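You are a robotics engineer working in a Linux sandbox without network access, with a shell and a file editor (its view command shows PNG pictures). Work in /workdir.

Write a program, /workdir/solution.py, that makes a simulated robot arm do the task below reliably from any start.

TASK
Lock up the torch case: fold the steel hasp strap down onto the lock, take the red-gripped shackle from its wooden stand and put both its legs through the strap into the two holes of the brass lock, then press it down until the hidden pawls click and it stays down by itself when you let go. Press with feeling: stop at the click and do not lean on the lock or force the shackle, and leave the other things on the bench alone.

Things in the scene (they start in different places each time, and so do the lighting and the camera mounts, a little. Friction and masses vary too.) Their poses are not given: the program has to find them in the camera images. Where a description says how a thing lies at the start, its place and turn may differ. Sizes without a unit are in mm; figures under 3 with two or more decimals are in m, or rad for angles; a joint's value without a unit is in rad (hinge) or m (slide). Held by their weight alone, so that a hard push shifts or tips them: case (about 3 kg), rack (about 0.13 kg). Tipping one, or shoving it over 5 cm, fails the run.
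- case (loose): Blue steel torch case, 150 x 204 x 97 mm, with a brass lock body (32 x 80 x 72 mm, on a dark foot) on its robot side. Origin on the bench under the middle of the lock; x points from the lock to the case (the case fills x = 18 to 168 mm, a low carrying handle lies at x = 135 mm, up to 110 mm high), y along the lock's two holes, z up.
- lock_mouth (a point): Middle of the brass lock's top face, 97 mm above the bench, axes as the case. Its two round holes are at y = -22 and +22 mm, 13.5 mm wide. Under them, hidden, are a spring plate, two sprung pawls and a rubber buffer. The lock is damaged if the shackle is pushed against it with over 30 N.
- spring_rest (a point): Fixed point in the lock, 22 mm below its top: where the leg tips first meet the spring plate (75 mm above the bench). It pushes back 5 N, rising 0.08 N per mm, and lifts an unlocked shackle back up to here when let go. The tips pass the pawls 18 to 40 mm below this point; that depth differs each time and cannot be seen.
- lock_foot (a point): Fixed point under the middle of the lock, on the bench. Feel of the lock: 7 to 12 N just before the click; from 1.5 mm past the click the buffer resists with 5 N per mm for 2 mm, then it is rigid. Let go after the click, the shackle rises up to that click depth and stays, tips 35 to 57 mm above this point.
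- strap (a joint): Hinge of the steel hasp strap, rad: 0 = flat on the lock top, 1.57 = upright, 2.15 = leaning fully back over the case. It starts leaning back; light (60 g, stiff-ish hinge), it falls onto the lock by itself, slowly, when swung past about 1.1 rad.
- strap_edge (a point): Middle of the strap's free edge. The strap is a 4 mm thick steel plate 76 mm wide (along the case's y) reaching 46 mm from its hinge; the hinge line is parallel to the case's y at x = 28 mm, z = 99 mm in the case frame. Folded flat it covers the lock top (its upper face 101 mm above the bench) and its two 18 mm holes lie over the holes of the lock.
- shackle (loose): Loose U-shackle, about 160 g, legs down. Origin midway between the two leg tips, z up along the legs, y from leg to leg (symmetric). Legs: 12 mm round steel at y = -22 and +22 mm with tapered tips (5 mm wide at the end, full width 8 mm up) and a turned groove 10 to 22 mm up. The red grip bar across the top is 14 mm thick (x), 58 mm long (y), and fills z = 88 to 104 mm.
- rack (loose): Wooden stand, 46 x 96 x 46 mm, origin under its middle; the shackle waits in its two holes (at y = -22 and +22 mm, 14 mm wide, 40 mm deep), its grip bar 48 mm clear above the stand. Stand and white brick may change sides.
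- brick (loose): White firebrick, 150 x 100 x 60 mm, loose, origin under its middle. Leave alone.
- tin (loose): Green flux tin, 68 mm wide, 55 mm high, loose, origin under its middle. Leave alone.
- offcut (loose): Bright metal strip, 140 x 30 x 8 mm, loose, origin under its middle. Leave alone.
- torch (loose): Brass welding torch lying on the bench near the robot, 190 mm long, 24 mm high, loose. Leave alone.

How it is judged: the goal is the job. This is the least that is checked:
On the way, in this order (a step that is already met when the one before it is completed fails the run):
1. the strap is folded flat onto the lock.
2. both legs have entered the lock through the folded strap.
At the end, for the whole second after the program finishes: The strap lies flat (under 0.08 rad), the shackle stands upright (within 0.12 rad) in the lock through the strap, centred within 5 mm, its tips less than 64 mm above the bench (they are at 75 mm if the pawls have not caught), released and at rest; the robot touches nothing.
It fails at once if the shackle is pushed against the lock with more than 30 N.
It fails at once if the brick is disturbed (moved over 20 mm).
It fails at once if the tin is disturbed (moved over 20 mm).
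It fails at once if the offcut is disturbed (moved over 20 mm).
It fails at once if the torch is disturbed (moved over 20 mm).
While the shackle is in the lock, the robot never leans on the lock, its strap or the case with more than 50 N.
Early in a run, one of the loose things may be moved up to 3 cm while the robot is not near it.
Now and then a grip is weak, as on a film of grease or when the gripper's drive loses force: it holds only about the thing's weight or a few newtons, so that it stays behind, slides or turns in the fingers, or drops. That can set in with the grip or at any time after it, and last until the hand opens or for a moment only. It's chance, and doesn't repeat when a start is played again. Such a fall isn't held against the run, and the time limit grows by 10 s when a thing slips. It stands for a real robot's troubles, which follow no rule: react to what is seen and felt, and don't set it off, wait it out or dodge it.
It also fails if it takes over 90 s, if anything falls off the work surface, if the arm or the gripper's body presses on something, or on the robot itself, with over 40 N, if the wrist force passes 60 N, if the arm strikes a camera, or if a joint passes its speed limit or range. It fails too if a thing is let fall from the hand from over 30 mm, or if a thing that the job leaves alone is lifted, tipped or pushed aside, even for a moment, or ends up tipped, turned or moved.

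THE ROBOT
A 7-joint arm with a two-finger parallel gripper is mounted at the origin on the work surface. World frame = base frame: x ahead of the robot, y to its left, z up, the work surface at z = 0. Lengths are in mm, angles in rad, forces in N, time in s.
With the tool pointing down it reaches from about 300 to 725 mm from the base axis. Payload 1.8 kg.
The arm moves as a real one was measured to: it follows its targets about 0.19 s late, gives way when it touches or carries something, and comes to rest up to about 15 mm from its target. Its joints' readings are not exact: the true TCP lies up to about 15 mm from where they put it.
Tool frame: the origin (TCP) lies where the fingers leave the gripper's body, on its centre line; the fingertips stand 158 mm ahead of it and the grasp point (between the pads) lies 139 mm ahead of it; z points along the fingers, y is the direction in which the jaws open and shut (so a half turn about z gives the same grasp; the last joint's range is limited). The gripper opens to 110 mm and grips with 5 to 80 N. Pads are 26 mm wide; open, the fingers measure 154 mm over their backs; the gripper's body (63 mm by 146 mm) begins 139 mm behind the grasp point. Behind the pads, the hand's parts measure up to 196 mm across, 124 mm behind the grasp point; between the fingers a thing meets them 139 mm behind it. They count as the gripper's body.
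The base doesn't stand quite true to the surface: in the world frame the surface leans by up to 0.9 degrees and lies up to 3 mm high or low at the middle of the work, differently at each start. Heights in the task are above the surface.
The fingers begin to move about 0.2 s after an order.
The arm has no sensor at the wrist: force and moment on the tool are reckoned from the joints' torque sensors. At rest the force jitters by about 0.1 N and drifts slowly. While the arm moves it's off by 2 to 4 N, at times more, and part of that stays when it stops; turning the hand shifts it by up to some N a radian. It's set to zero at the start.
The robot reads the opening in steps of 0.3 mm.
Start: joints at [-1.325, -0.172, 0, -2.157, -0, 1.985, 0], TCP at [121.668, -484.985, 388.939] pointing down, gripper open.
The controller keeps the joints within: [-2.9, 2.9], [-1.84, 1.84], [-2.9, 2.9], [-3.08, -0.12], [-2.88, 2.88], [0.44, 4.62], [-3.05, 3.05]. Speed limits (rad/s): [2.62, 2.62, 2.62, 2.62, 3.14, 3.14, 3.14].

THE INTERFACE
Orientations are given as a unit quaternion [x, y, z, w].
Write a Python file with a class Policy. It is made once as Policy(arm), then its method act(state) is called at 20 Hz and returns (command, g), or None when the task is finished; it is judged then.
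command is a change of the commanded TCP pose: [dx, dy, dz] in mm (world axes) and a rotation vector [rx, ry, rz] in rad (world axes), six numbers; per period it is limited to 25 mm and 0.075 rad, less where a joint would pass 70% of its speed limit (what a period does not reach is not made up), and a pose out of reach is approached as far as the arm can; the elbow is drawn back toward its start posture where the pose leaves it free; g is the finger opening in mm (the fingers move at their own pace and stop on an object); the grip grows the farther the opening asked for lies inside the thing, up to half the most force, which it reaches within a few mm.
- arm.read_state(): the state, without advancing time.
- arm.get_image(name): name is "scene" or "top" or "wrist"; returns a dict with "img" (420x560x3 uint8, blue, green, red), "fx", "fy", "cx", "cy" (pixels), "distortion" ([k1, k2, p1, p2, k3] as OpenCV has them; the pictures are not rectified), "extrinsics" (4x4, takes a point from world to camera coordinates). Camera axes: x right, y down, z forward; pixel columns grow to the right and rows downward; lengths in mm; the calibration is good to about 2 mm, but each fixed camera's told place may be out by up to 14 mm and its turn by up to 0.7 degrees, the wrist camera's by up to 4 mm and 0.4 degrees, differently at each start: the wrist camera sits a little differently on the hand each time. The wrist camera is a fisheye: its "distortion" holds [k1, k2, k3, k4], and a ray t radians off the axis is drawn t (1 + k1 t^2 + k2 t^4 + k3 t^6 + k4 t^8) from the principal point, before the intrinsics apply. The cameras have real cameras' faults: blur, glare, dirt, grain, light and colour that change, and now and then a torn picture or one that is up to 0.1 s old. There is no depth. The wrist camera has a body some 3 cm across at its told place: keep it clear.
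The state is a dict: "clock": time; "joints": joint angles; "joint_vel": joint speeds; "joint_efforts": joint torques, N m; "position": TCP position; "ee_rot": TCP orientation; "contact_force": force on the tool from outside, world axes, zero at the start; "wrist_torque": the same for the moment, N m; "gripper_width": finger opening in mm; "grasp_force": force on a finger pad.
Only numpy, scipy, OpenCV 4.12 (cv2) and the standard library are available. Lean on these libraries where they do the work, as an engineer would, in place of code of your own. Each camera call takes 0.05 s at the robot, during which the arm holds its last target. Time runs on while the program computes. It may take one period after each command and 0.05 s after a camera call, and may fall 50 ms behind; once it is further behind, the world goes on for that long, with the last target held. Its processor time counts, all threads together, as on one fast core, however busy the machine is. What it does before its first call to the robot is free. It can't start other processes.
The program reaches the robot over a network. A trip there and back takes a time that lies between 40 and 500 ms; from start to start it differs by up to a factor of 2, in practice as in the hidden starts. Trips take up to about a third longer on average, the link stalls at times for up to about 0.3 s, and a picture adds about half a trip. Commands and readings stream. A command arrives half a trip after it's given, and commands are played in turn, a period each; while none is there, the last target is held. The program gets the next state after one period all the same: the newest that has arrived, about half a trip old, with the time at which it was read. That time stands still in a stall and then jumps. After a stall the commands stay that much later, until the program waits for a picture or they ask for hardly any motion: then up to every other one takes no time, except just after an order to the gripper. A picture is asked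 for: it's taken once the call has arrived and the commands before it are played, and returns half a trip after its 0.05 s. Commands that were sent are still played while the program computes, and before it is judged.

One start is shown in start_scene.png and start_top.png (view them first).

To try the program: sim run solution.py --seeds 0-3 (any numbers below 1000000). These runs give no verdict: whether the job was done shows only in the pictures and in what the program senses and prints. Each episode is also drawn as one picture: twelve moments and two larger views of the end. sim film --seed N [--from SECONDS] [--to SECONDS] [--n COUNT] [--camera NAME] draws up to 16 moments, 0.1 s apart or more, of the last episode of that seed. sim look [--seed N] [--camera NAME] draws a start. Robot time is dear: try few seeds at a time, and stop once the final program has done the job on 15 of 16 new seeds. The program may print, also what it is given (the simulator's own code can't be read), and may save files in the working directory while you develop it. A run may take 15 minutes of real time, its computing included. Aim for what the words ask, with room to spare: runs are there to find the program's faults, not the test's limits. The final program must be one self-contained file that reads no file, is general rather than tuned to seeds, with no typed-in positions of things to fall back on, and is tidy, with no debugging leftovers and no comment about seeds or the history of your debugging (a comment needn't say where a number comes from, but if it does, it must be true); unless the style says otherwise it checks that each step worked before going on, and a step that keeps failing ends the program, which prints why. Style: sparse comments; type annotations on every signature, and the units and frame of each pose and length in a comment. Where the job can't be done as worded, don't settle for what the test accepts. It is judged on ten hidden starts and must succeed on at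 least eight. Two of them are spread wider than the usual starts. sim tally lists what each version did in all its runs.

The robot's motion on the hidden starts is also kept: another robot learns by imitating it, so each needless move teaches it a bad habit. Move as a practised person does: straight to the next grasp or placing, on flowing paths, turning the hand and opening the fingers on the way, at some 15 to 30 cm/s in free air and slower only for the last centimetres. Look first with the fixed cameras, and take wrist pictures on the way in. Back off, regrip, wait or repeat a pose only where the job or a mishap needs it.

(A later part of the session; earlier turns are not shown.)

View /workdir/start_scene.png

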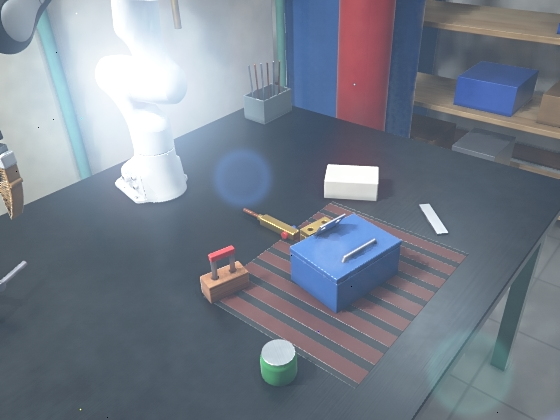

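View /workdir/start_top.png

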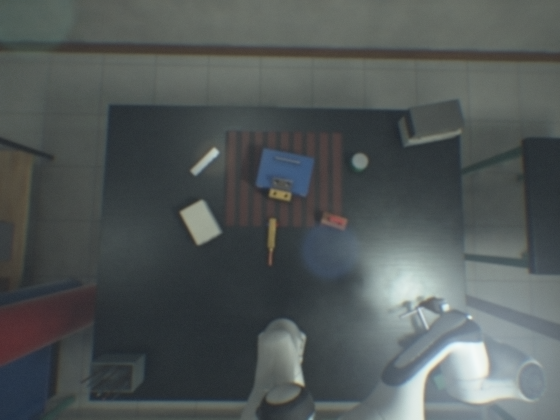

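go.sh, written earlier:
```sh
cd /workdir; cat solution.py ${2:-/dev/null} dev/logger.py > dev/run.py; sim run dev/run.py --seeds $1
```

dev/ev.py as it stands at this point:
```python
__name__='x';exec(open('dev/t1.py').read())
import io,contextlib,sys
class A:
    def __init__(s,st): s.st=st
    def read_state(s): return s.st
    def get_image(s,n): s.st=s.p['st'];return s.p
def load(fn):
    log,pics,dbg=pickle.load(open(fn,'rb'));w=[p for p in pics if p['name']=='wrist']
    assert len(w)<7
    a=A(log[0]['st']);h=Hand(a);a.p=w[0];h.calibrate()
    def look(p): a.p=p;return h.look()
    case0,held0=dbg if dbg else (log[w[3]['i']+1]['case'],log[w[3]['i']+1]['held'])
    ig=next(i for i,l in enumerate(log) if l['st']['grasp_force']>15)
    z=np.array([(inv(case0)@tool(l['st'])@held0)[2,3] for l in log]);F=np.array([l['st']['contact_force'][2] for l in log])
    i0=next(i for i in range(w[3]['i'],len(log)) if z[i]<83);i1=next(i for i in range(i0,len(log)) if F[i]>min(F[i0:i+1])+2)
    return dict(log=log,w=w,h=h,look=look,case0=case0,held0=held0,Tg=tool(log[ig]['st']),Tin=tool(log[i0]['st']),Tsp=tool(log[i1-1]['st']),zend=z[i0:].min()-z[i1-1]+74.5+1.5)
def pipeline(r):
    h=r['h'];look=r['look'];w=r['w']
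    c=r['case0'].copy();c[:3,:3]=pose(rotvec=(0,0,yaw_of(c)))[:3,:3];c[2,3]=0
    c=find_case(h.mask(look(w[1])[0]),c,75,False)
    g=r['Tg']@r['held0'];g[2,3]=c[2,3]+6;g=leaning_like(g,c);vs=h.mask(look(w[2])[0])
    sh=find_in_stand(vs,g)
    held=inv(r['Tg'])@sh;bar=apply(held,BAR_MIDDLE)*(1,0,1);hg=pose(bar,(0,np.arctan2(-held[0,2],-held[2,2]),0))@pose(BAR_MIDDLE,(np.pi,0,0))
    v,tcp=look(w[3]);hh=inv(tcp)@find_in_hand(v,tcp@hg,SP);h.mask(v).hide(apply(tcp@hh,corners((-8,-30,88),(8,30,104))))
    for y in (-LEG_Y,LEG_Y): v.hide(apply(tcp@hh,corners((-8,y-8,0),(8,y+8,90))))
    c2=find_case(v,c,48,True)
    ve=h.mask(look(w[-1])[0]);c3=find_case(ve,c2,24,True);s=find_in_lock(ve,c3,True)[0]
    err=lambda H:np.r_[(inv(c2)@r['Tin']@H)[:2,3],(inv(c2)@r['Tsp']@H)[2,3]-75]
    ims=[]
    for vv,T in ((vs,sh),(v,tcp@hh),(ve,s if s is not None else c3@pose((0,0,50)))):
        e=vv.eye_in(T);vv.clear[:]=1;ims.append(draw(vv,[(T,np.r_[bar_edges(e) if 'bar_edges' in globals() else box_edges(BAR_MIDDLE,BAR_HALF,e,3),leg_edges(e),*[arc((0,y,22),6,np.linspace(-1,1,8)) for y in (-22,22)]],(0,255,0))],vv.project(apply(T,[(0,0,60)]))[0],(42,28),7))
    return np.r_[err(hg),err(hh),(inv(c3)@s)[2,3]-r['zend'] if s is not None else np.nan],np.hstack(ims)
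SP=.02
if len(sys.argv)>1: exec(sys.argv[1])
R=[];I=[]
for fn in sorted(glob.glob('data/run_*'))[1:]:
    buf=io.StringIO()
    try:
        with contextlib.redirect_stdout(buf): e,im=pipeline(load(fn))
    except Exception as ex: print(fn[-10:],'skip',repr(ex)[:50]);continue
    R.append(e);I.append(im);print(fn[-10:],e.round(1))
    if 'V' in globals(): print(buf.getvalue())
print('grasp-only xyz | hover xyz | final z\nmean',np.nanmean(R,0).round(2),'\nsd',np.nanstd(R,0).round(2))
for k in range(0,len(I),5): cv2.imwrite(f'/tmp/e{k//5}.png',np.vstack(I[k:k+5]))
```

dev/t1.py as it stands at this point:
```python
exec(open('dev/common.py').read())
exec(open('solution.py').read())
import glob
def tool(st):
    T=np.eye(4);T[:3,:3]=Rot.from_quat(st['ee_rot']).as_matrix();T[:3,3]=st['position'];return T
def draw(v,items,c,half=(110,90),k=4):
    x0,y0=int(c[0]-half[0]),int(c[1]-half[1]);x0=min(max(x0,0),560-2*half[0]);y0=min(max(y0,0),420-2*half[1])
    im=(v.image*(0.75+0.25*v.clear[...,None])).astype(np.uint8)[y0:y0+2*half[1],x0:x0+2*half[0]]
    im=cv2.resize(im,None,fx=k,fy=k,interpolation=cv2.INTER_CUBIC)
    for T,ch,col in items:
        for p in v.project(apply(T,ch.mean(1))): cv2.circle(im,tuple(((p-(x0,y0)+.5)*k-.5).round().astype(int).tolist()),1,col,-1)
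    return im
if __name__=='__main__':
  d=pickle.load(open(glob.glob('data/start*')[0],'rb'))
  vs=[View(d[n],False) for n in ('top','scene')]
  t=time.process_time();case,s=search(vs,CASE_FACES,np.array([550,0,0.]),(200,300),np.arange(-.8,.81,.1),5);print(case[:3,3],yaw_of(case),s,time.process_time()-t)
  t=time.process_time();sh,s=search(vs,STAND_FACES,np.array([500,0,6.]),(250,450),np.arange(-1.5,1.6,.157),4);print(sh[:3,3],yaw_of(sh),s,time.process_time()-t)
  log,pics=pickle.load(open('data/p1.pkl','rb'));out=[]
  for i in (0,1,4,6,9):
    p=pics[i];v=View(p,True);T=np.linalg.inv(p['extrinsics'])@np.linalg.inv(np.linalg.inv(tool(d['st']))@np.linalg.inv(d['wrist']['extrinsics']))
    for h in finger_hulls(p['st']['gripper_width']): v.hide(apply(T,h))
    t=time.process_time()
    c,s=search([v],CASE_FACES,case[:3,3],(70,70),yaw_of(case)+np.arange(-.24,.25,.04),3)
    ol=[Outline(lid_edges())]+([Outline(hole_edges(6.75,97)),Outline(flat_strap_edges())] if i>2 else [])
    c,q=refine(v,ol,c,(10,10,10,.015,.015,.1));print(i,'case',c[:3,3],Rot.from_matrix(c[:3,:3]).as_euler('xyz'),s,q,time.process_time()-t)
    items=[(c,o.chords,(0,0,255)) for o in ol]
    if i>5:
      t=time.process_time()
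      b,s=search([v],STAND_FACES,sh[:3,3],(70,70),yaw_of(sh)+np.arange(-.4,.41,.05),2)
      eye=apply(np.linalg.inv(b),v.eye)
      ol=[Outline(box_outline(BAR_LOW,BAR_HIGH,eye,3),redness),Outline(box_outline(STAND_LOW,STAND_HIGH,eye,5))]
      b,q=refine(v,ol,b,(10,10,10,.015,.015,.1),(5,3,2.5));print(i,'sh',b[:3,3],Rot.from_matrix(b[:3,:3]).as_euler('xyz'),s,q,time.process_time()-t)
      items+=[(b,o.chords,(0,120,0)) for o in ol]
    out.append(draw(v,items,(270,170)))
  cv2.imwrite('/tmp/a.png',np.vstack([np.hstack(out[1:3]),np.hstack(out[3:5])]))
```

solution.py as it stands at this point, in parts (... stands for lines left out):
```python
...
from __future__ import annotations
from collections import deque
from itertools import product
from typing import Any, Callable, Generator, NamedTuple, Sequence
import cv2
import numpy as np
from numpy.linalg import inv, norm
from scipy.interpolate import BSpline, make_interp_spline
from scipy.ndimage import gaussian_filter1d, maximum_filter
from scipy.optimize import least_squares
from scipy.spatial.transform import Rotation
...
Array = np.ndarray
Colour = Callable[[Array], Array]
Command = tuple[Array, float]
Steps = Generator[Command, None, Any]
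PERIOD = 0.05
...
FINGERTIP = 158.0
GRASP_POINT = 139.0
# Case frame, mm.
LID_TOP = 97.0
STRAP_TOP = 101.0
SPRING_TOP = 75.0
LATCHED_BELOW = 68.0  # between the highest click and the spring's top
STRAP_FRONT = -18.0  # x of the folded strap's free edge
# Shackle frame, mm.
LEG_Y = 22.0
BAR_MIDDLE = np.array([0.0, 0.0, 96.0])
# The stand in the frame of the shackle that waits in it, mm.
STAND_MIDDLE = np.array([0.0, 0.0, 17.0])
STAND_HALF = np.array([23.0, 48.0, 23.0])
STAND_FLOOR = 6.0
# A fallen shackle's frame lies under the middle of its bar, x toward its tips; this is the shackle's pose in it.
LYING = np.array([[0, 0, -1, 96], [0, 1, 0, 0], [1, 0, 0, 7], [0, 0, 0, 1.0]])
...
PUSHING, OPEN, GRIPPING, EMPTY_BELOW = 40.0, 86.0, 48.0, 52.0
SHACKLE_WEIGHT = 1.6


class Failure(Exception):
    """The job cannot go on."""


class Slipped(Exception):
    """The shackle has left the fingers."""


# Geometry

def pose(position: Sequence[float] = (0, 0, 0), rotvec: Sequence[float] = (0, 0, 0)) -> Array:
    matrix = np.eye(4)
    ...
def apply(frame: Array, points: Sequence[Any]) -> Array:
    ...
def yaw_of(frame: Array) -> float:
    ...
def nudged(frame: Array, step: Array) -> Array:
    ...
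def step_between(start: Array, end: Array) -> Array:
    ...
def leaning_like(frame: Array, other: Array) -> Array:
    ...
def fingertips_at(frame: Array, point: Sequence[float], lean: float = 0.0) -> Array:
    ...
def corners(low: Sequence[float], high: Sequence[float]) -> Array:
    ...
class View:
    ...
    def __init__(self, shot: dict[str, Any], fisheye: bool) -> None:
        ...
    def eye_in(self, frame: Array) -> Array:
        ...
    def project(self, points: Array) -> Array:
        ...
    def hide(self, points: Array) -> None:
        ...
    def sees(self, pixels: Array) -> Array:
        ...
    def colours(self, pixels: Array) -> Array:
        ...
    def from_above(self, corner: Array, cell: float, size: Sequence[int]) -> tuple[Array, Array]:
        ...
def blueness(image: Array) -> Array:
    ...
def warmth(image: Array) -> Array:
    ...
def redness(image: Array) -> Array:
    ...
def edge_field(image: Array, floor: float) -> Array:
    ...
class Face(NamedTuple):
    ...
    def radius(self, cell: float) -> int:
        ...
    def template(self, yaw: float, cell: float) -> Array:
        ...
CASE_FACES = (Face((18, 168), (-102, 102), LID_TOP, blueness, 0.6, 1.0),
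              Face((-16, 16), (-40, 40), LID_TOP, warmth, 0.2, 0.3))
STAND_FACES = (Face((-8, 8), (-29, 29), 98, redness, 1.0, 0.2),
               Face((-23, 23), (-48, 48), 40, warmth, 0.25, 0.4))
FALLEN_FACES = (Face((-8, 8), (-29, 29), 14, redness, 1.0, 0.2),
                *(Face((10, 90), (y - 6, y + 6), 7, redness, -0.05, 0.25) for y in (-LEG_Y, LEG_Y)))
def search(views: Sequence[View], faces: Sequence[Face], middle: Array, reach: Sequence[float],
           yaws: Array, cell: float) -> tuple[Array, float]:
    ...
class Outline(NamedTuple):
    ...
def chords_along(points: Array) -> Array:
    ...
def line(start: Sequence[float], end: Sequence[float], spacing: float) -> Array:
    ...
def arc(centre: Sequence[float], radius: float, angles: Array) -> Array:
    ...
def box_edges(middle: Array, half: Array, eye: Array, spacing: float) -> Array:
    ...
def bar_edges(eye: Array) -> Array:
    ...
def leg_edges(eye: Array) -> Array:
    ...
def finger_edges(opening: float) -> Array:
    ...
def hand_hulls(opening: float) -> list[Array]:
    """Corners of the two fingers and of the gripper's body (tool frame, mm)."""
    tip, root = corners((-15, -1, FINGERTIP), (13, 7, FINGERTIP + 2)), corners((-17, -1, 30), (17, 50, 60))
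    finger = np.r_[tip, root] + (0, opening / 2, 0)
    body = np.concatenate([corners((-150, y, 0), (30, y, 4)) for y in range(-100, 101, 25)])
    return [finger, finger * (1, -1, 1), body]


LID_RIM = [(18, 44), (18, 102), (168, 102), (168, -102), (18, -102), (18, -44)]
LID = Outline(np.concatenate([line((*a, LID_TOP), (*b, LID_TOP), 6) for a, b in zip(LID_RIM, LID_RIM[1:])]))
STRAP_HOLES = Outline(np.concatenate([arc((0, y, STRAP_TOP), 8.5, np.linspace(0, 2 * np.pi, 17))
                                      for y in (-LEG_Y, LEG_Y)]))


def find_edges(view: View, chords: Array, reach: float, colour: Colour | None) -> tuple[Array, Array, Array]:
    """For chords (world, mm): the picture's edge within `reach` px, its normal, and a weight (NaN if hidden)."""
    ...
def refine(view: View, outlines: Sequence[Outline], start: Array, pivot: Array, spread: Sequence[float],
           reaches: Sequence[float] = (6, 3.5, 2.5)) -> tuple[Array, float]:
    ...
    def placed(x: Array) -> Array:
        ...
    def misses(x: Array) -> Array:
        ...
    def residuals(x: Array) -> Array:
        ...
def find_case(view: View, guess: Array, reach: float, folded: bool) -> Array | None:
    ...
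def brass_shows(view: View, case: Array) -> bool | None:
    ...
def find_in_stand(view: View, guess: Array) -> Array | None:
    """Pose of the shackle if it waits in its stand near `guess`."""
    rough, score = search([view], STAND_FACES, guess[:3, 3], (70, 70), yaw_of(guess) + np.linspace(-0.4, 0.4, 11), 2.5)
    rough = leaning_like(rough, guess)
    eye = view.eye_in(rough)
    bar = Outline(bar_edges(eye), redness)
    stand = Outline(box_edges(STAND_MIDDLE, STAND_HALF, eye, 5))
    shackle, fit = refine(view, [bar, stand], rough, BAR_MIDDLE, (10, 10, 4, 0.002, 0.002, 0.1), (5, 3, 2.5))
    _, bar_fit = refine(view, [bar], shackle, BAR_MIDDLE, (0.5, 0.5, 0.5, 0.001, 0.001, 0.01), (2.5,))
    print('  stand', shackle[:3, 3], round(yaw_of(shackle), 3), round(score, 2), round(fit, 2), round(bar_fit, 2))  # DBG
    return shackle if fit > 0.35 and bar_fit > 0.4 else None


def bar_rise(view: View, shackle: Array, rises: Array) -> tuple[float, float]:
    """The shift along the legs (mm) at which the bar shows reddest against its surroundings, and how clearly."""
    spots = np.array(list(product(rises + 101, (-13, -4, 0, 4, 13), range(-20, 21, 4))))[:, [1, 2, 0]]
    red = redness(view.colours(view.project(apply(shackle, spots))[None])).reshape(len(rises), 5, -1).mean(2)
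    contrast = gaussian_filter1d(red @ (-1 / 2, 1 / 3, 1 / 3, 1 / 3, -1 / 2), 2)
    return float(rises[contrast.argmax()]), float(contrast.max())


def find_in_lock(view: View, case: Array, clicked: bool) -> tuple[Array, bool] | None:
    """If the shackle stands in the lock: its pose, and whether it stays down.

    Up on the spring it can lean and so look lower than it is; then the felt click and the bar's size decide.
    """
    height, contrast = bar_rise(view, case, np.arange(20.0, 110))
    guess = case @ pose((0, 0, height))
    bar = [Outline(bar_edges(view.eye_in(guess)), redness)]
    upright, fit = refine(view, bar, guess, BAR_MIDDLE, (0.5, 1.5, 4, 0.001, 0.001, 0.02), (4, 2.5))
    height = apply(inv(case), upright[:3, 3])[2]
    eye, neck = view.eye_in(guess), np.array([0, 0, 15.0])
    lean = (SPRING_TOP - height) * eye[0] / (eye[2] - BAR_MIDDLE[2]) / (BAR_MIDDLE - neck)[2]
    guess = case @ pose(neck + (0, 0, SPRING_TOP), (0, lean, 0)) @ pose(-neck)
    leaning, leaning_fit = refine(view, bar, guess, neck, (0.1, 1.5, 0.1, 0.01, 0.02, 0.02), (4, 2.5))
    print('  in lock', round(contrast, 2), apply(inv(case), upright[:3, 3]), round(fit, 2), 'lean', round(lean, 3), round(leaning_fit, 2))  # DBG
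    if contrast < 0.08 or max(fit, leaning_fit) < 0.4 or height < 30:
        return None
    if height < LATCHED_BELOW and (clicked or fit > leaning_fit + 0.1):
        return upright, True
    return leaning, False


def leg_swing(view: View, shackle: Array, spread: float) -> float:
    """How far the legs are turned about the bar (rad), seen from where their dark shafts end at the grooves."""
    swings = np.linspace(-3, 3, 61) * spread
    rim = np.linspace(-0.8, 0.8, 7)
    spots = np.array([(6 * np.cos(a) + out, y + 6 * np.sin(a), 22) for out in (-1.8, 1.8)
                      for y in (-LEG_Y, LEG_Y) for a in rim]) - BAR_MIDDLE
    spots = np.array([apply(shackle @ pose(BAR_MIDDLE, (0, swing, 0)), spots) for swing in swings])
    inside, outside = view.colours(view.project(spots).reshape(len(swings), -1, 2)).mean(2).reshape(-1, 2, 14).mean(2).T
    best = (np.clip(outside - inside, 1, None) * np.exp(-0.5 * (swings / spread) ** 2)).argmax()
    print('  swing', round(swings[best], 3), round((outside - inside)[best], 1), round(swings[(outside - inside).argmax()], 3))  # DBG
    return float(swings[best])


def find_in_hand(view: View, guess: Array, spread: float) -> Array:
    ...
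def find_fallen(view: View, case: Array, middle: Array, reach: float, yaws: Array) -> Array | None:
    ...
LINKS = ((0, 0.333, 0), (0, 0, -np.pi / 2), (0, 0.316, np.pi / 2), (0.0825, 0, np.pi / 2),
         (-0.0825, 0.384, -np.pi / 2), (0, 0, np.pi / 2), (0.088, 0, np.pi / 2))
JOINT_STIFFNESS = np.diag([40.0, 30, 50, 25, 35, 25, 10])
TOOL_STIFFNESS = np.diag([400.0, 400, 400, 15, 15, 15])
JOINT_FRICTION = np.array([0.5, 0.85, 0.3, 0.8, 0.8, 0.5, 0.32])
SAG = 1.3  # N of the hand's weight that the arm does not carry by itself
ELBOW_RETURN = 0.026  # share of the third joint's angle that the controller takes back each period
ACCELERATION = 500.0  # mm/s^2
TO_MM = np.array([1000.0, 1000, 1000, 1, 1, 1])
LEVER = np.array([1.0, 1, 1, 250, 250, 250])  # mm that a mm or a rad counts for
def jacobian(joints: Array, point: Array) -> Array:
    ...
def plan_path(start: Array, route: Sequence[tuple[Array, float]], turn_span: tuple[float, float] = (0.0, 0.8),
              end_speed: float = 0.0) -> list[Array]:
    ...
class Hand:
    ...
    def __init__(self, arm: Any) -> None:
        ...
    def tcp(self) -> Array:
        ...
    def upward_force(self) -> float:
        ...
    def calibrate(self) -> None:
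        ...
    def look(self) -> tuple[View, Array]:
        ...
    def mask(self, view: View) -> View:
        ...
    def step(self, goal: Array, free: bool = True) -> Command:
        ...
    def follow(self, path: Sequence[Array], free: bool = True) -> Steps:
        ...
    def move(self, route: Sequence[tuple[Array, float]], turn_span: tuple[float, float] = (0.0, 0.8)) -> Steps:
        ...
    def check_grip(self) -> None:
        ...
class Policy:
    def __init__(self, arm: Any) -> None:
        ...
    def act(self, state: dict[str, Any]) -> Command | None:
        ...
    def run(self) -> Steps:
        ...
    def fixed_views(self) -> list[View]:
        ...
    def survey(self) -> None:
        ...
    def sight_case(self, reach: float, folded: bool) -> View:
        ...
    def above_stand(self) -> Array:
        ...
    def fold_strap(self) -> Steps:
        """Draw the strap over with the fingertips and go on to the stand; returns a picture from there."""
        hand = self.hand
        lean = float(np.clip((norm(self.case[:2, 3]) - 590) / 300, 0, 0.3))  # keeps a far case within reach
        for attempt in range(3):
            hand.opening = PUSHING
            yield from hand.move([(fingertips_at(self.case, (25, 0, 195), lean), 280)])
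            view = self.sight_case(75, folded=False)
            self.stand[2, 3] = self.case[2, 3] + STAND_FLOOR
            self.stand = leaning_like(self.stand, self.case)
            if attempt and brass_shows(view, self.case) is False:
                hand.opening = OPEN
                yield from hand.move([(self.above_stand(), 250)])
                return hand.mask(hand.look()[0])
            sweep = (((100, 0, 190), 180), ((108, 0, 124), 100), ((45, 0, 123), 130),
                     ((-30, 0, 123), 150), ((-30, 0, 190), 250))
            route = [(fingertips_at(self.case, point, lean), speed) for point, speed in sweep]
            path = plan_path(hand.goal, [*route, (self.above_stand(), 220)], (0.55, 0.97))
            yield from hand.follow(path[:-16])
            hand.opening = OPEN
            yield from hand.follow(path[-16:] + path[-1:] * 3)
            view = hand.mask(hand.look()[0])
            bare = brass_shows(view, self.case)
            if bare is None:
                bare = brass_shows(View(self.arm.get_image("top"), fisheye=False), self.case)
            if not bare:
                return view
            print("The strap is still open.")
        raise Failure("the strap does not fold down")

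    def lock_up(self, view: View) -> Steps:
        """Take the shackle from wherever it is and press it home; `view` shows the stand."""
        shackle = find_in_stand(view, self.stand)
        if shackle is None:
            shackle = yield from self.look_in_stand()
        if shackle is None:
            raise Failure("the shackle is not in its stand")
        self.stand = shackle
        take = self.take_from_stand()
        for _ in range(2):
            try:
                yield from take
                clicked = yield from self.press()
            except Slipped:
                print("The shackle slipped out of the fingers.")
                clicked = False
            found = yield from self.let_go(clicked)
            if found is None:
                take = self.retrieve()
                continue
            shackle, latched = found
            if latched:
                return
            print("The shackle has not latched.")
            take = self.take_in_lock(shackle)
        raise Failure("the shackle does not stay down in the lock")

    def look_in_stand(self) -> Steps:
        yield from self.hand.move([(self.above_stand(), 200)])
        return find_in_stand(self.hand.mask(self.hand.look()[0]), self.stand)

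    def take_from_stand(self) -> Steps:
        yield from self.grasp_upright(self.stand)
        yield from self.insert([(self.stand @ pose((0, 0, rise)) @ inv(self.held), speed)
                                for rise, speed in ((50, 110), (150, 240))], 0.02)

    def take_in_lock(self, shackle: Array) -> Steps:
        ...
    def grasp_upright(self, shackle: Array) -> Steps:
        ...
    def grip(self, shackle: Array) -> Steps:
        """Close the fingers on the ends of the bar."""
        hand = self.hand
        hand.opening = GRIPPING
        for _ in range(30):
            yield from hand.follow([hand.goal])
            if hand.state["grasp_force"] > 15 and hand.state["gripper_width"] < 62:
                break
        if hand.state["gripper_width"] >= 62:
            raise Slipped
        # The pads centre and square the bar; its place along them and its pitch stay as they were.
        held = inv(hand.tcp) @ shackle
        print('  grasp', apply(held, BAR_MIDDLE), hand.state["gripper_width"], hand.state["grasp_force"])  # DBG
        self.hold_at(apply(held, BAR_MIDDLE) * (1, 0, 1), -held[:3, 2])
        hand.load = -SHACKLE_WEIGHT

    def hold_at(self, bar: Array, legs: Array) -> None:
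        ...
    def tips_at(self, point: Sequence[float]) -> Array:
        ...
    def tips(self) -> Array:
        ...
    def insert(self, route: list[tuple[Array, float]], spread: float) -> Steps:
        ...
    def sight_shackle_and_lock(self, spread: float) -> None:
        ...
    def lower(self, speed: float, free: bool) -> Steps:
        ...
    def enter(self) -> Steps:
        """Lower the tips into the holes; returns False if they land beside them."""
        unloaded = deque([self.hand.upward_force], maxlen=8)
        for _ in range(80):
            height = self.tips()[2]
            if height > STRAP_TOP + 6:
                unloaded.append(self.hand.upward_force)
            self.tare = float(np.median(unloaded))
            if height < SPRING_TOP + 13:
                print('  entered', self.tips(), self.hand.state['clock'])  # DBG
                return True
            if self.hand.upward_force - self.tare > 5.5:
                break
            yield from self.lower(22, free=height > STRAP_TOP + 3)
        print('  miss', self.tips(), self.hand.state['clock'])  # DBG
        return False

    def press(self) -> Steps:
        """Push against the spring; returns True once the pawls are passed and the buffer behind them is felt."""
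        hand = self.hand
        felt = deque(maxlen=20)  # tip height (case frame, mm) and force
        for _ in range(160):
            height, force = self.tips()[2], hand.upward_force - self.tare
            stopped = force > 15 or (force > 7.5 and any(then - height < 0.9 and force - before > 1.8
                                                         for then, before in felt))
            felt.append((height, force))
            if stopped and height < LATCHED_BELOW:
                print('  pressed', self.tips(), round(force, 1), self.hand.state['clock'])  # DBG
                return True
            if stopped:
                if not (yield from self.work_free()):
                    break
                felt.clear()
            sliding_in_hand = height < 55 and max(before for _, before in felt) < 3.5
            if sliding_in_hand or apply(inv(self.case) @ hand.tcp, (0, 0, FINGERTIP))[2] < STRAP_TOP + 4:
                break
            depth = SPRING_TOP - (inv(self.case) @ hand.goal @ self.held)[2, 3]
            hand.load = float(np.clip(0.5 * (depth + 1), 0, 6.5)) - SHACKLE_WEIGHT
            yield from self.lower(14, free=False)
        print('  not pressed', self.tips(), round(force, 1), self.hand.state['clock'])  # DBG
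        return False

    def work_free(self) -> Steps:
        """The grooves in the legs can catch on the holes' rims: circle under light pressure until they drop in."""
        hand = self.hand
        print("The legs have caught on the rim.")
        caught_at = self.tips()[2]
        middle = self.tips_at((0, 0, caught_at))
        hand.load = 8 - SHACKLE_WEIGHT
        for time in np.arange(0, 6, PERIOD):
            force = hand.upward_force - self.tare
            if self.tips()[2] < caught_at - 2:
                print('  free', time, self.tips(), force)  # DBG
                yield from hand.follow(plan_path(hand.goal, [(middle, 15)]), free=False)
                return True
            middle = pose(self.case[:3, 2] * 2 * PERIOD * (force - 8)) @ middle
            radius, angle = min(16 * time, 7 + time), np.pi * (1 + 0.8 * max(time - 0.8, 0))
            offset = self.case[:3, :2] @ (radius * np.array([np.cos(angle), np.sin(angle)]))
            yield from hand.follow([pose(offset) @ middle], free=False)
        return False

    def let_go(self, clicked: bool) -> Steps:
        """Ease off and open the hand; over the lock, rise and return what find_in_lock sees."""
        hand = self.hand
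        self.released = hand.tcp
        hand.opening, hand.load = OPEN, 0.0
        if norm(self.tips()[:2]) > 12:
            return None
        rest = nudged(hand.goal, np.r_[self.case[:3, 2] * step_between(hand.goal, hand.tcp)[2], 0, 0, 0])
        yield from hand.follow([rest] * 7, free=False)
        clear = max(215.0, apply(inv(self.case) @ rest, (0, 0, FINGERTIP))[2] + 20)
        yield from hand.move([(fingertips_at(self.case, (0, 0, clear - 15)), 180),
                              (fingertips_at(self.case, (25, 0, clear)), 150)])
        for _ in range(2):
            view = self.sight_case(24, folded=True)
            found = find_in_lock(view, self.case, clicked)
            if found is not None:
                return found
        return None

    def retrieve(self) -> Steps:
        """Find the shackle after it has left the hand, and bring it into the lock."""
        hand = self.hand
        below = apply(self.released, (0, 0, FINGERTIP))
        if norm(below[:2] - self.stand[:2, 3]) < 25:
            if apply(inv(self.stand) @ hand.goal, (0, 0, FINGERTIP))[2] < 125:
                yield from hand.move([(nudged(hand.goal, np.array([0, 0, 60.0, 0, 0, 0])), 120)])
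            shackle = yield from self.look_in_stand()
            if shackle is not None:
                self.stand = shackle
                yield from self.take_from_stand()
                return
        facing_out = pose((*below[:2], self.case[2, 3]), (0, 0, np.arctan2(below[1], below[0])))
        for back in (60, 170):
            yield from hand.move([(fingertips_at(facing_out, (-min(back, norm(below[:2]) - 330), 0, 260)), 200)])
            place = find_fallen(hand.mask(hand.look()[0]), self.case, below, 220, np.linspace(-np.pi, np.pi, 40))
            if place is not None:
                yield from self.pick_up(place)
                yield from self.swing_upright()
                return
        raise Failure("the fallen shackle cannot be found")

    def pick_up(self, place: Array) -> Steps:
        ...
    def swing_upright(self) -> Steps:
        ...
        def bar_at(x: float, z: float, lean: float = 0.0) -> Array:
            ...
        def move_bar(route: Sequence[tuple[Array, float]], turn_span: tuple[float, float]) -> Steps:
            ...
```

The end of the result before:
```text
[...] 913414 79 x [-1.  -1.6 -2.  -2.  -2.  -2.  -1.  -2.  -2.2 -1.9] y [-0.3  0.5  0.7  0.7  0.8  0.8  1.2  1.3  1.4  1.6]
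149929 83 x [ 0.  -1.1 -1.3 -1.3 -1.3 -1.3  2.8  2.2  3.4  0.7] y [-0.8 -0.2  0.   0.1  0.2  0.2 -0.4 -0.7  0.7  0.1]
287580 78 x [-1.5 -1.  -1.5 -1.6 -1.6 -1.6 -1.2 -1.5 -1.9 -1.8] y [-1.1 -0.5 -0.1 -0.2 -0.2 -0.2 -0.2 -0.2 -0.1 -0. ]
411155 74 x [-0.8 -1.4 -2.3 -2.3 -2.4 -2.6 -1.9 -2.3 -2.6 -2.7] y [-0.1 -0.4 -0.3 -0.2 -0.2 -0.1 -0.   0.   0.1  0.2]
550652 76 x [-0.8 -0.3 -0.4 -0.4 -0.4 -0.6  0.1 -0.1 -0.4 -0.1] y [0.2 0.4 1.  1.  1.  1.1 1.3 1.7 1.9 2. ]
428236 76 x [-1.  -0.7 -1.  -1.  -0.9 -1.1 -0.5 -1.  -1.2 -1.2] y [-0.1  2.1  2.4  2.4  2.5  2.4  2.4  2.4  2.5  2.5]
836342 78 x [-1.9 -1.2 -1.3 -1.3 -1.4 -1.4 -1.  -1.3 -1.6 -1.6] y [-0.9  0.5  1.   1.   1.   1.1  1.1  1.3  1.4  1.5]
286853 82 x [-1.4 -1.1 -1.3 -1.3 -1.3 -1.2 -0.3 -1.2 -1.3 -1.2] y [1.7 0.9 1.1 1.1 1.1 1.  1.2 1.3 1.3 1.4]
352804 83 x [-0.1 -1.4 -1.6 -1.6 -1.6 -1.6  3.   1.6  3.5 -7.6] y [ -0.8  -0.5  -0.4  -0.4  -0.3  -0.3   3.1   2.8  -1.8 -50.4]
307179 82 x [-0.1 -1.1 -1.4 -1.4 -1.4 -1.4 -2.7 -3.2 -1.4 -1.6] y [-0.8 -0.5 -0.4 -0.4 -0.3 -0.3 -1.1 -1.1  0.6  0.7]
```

```bash
cd /workdir; python3 - <<'E'
s=open('solution.py').read()
s=s.replace("line((*a, LID_TOP), (*b, LID_TOP), 6)","line((*a, LID_RIM_HEIGHT), (*b, LID_RIM_HEIGHT), 6)\n                             ").replace("LID_RIM = [","LID_RIM_HEIGHT = LID_TOP - 3  # where the lid's outline appears to lie\nLID_RIM = [")
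s=s.replace("y + 6 * np.sin(a), 22)","y + 6 * np.sin(a), SHAFT_END)").replace("LEG_Y = 22.0","LEG_Y = 22.0\nSHAFT_END = 27.0  # where the dark shaft of a leg appears to end, above its groove")
s=s.replace("for _ in range(2):\n            try","for _ in range(5):\n            try")
s=s.replace("""            hand.load = float(np.clip(0.5 * (depth + 1), 0, 6.5)) - SHACKLE_WEIGHT
            yield from self.lower(14, free=False)""","""            hand.load = max(hand.load, min(0.7 * (depth + 2), 6.5) - SHACKLE_WEIGHT)
            yield from self.lower(22 if depth < 10 else 13, free=False)""")
s=s.replace("min(16 * time, 7 + time)","min(20 * time, 10 + time)")
open('solution.py','w').write(s)
s=open('dev/ev.py').read()
s=s.replace("assert len(w)<7","assert len(w)<7 or fn[-10:-4] in('149929','352804')\n    if fn[-10:-4]=='286853': del w[2]").replace("z[i]<83","z[i]<86")
open('dev/ev.py','w').write(s)
E
python3 dev/ev.py; python3 dev/ev.py "SP=.03" | tail -2;python3 dev/ev.py "SP=.014" | tail -2; python3 dev/ev.py "SHAFT_END=32" | tail -2
```

```text
965890.pkl [2.2 0.6 5.5 0.8 0.1 4.  5.7]
636206.pkl [-2.5  1.1  0.1 -2.9  1.5  0.   4. ]
215601.pkl [-1.7  0.7 -0.4 -0.8 -0.3 -2.6  4. ]
233570.pkl [ 1.5 -0.5  0.5  1.2 -0.1  0.7  2.9]
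922432.pkl [-0.8 -0.9  4.4 -0.3 -0.1  5.7  2.5]
360583.pkl skip IndexError('list index out of range')
891409.pkl skip AssertionError()
577809.pkl skip AssertionError()
876369.pkl skip AssertionError()
913414.pkl [-2.9  0.4  2.2 -1.3  0.7  2.2  4.5]
149929.pkl [-3.7  0.4  6.6 -0.3  0.1  5.4 59.8]
287580.pkl [-3.2 -0.1  1.9 -0.8 -0.1  1.4 -2.2]
411155.pkl [-3.  -0.4 -3.7 -1.9 -0.2 -3.   2. ]
550652.pkl [ 2.   1.1 -0.4  0.6  0.8 -0.8 -3.4]
428236.pkl [-0.5  2.9  0.4 -0.1  2.4 -0.9  1.3]
836342.pkl [ 0.3  1.3  3.6 -0.3  1.2  1.8  1.4]
286853.pkl [-2.9  1.3  8.7 -0.8  1.   5.7  8.3]
352804.pkl [-3.8 -0.   7.3 -0.7 -0.3  5.8  7.4]
307179.pkl [-3.2 -0.2  7.8 -0.3 -0.3  6.1  7. ]
grasp-only xyz | hover xyz | final z
mean [-1.48  0.5   2.96 -0.54  0.43  2.09  7.  ] 
sd [ 2.05  0.91  3.53  0.99  0.79  3.09 14.47]
mean [-1.48  0.5   2.97 -0.27  0.43  2.1   7.  ] 
sd [ 2.06  0.92  3.53  0.87  0.79  3.1  14.47]
mean [-1.48  0.5   2.96 -0.77  0.43  2.09  7.01] 
sd [ 2.05  0.91  3.53  1.26  0.79  3.09 14.47]
mean [-1.48  0.49  2.96  0.22  0.42  2.09  7.02] 
sd [ 2.05  0.92  3.53  1.11  0.79  3.1  14.46]
```

```bash
cd /workdir; sed -i 's/(150, 240))\], 0.02)/(150, 240))], 0.03)/' solution.py; sed -i 's/^SP=.02/SP=.03/' dev/ev.py; cp solution.py /tmp/sol.py; export OMP_NUM_THREADS=1
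for a in 0.5 1.5; do for b in 1 2.5 4; do ( src=$(python3 -c "print(repr(open('/tmp/sol.py').read().replace('(10, 10, 4, 0.002','(10, 10, $a, 0.002').replace('(1.5, 2.5)','(1.5, $b)')))"); echo "$a $b $(python3 dev/ev.py "exec($src)" | tail -2 | tr '\n' ' ')" ) & done; wait; done
```

```text
0.5 1 mean [-1.5   0.5   3.19  0.1   0.39  2.99  7.01]  sd [ 2.26  0.92  2.72  0.97  0.81  2.51 14.46] 
0.5 2.5 mean [-1.5   0.5   3.18 -0.08  0.41  2.35  7.03]  sd [ 2.26  0.92  2.71  0.97  0.83  2.05 14.46] 
0.5 4 mean [-1.5   0.5   3.18 -0.27  0.42  1.95  7.02]  sd [ 2.26  0.92  2.71  0.91  0.81  2.07 14.46] 
1.5 2.5 mean [-1.5   0.5   3.18 -0.12  0.4   2.34  7.02]  sd [ 2.18  0.92  2.6   0.92  0.81  2.15 14.46] 
1.5 4 mean [-1.5   0.5   3.18 -0.31  0.4   1.75  7.03]  sd [ 2.18  0.92  2.61  0.93  0.82  2.38 14.45] 
1.5 1 mean [-1.51  0.5   3.19  0.1   0.38  2.97  7.03]  sd [ 2.18  0.92  2.62  0.96  0.81  2.44 14.45]
```

```bash
cd /workdir; python3 - <<'E'
s=open('solution.py').read()
def rep(a,b,new):
    global s
    i=s.index(a);j=s.index(b,i) if b else len(s);s=s[:i]+new+s[j:]
def sub(a,b):
    global s
    assert a in s,a
    s=s.replace(a,b)
sub("(10, 10, 4, 0.002","(10, 10, 1.5, 0.002");sub("(1.5, 2.5)","(1.5, 3)");sub("0.7 * (depth + 2)","0.7 * (depth + 4)")
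rep("    _, bar_fit = refine","def bar_rise",'''    _, contrast = bar_rise(view, shackle, np.arange(-8.0, 9))
    print('  stand', shackle[:3, 3], round(yaw_of(shackle), 3), round(score, 2), round(fit, 2), round(contrast, 2))  # DBG
    return shackle if fit > 0.3 and contrast > 0.1 else None


''')
sub("contrast < 0.08 or max(fit, leaning_fit) < 0.4 or height < 30","contrast < 0.15 or max(fit, leaning_fit) < 0.3 or not 27 < height < 100")
sub("""            if not bare:
                return view
            print("The strap is still open.")""","""            if bare is False:
                return view
            print("The strap does not show as folded.")""")
rep("        take = self.take_from_stand()","    def look_in_stand",'''        take, firmer = self.take_from_stand(), 0.0
        for _ in range(5):
            try:
                yield from take
                clicked = yield from self.press(firmer)
            except Slipped:
                print("The grip on the shackle did not hold.")
                clicked = False
            found = yield from self.let_go(clicked)
            if found is None and clicked:
                raise Failure("the click was felt, but the camera does not confirm it")
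            if found is None:
                take = self.retrieve()
                continue
            shackle, latched = found
            if latched:
                return
            print("The shackle has not latched.")
            take, firmer = self.take_in_lock(shackle), 4.0 if clicked else firmer
        raise Failure("the shackle does not stay down in the lock")

    def rise_and_go(self, target: Array, speed: float) -> Steps:
        """Move to a TCP pose, rising first if the fingertips are down among the things."""
        short = 170 - apply(inv(self.case) @ self.hand.goal, (0, 0, FINGERTIP))[2]
        rise = [(pose((0, 0, short + 30)) @ self.hand.goal, speed)] if short > 30 else []
        yield from self.hand.move([*rise, (target, speed)], (0.4 if rise else 0.0, 1.0))

''')
sub("""        yield from self.hand.move([(self.above_stand(), 200)])
        return find_in""","""        yield from self.rise_and_go(self.above_stand(), 200)
        return find_in""")
rep("            if apply(inv(self.stand) @ hand.goal","            shackle = yield from self.look_in_stand()","")
sub("            yield from hand.move([(fingertips_at(facing_out, (-min(back, norm(below[:2]) - 330), 0, 260)), 200)])","            overview = fingertips_at(facing_out, (-min(back, norm(below[:2]) - 330), 0, 260))\n            yield from self.rise_and_go(overview, 200)")
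rep("        hand.opening = GRIPPING\n","        # The pads centre",'''        hand.opening = GRIPPING
        on_bar = 0
        for _ in range(30):
            yield from hand.follow([hand.goal])
            on_bar += hand.state["gripper_width"] < 62
            if on_bar and (hand.state["grasp_force"] > 15 or on_bar > 8):
                break
        if not on_bar or hand.state["grasp_force"] <= 15:
            raise Slipped
''')
rep("    def press(","            felt.append",'''    def press(self, firmer: float) -> Steps:
        """Push against the spring; returns True once the pawls are passed and the buffer behind them is felt.

        `firmer` (N) raises the forces at which to stop.
        """
        hand = self.hand
        felt = deque(maxlen=20)  # tip height (case frame, mm) and force
        for _ in range(160):
            height, force = self.tips()[2], hand.upward_force - self.tare
            stiff = any(then - height < 0.9 and force - before > 1.8 for then, before in felt)
            stopped = force > (7.5 if stiff else 15) + firmer
''')
sub("""                return True
            if stopped:""","""                return bool(height > 22)
            if stopped:""")
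sub("class Slipped(Exception):\n    \"\"\"The shackle has left the fingers.","class Slipped(Exception):\n    \"\"\"The fingers have lost the shackle, or never had a hold on it.")
open('solution.py','w').write(s)
E
python3 dev/ev.py "V=1" | grep "stand\|in lock"
cat > dev/surv.py <<'E'


def _run(self):
    try: self.survey()
    except Failure as e: print('FAIL',e)
    self.dbg=(self.case,self.stand)
    return
    yield
Policy.run=_run
E
mkdir -p data/old; mv data/run_* data/old; bash dev/go.sh 100-119 dev/surv.py | grep "survey\|FAIL\|fingers\|rror" | paste - - ; mkdir data/surv; mv data/run_* data/surv; mv data/old/* data/
python3 - <<'E'
__name__='x';exec(open('dev/t1.py').read())
o=[]
for fn in sorted(glob.glob('data/surv/*')):
    log,pics,(c,s)=pickle.load(open(fn,'rb'));v=View(pics[1],False)
    o.append(draw(v,[(c,LID.chords,(0,255,255)),(s,box_edges(STAND_MIDDLE,STAND_HALF,v.eye_in(s),8),(0,255,0))],(285,190),(110,70),2))
cv2.imwrite('/tmp/a.png',np.vstack([np.hstack(o[i:i+4]) for i in range(0,20,4)]))
E
```

View /tmp/a.png

```text
  stand [ 420.079 -274.628    7.465] -0.25 1.18 0.54 0.8
  in lock 0.73 [-0.154 -0.873 52.659] 0.79 lean 0.071 0.75
  stand [ 464.308 -316.709    6.64 ] -0.434 1.08 0.76 0.82
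  in lock 0.89 [-0.134 -0.843 46.083] 0.92 lean 0.091 0.81
  stand [ 584.215 -207.842   10.717] 0.635 1.23 0.67 0.7
  in lock 0.78 [ 0.059 -0.764 45.317] 0.87 lean 0.118 0.83
  stand [508.817 221.383   6.335] -0.751 1.17 0.71 0.81
  in lock 0.76 [ 0.    -1.682 41.139] 0.96 lean 0.138 0.81
  stand [443.085 377.051  15.559] -0.045 0.74 0.67 0.31
  in lock 0.31 [-0.25  0.5  43.7 ] 0.85 lean 0.125 0.46
  stand [512.91  258.834   9.382] -0.445 1.2 0.7 0.82
  in lock 0.72 [-0.034  1.106 45.673] 0.9 lean 0.119 0.77
  stand [ 422.253 -197.204   13.132] 0.372 1.19 0.71 0.81
  in lock 0.85 [ 0.134 -1.439 75.191] 0.54 lean -0.001 0.54
  stand [ 359.756 -321.899    8.818] -0.065 1.18 0.52 0.78
  in lock 0.63 [-0.133 -0.398 48.674] 0.65 lean 0.107 0.81
  stand [388.811 406.033   8.248] 0.29 0.61 0.49 0.35
  in lock 0.74 [ 0.051 -0.2   48.001] 0.87 lean 0.112 0.88
  stand [329.128 370.632   4.423] -0.302 1.3 0.6 0.83
  in lock 0.77 [-0.167  1.33  48.375] 0.85 lean 0.11 0.67
  stand [ 509.843 -332.48    12.705] 0.004 1.3 0.66 0.91
  in lock 0.95 [ 0.091  0.973 40.678] 0.92 lean 0.138 0.85
  stand [ 545.213 -306.347   10.553] -0.72 1.14 0.67 0.63
  in lock 0.63 [-0.048  0.056 50.555] 0.6 lean 0.1 0.81
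  stand [531.072 192.743  13.265] 0.208 0.94 0.67 0.51
  in lock 0.71 [-0.135  1.822 41.908] 0.63 lean 0.129 0.75
  stand [ 422.144 -197.338   13.167] 0.365 1.17 0.71 0.79
  in lock 0.81 [ 0.21   0.585 75.585] 0.58 lean -0.003 0.58
  stand [ 422.614 -197.183   13.465] 0.374 1.17 0.64 0.81
  in lock 0.79 [-0.065 -0.54  50.225] 0.69 lean 0.099 0.58
      fingers [ -2.886   0.118 138.453] 1.0	      survey [496. 102.   0.] -0.3 1.25 [380. 270.   6.] 0.39 0.9
      fingers [ -1.584   1.169 136.873] 1.0	      survey [490.  84.   0.] 0.0 1.44 [ 455. -330.    6.] 0.08 1.02
      fingers [  1.032  -0.03  141.363] 0.93	      survey [508.  84.   0.] -0.1 1.41 [ 580. -320.    6.] 0.24 0.83
      fingers [ -2.337   2.153 138.818] 1.0	      survey [616. -18.   0.] 0.3 1.42 [395. 295.   6.] 0.08 0.72
      fingers [ -1.824  -0.418 137.641] 1.0	      survey [496.   0.   0.] -0.2 1.4 [520. 200.   6.] -0.71 0.89
      fingers [ -0.134   3.483 138.335] 1.0	      survey [598. 144.   0.] 0.0 1.23 [ 415. -150.    6.] 0.08 0.87
      fingers [ -0.226   0.094 137.29 ] 1.0	      survey [ 616. -132.    0.] 0.0 1.24 [460. 265.   6.] -0.24 0.79
      fingers [ -0.624   1.261 139.484] 1.0	      survey [460. -72.   0.] 0.1 1.39 [ 470. -350.    6.] -0.08 0.98
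      fingers [ -2.751  -0.781 140.519] 1.0	      survey [466.  18.   0.] -0.1 1.27 [ 555. -175.    6.] 0.39 1.0
      fingers [  1.133   4.096 138.291] 1.0	      survey [526.  18.   0.] -0.1 1.42 [415. 190.   6.] 0.08 0.96
      fingers [ -2.908   0.206 137.343] 1.0	      survey [544. -66.   0.] 0.0 1.12 [415. 205.   6.] 0.39 0.57
      fingers [ -1.899   0.869 138.418] 1.0	      survey [502. -72.   0.] -0.2 1.26 [ 505. -410.    6.] -0.39 1.0
      fingers [ -0.164   2.482 138.188] 1.0	      survey [610. 120.   0.] 0.2 1.35 [515. 310.   6.] -0.39 0.75
      fingers [  2.869   0.917 138.441] 1.0	      survey [544. -96.   0.] 0.1 1.45 [ 505. -280.    6.] -0.08 0.93
      fingers [ -1.843   0.067 140.582] 1.0	      survey [ 646. -126.    0.] 0.1 1.28 [390. 350.   6.] 0.24 0.74
      fingers [  1.849  -0.51  142.092] 1.0	      survey [598. -60.   0.] 0.2 1.35 [ 375. -310.    6.] -0.24 0.95
      fingers [  3.33   -2.126 139.497] 1.0	      survey [460.  96.   0.] 0.3 1.22 [ 480. -270.    6.] -0.08 0.85
      fingers [  1.758   0.113 140.53 ] 1.0	      survey [556. -48.   0.] -0.1 1.4 [ 425. -245.    6.] -0.24 0.95
      fingers [  1.135  -1.018 139.344] 1.0	      survey [598.  48.   0.] -0.2 0.92 [ 550. -325.    6.] 0.55 0.81
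      fingers [ -4.798   1.122 137.237] 1.0	      survey [520.   0.   0.] -0.2 1.44 [420. 260.   6.] -0.39 0.93
```

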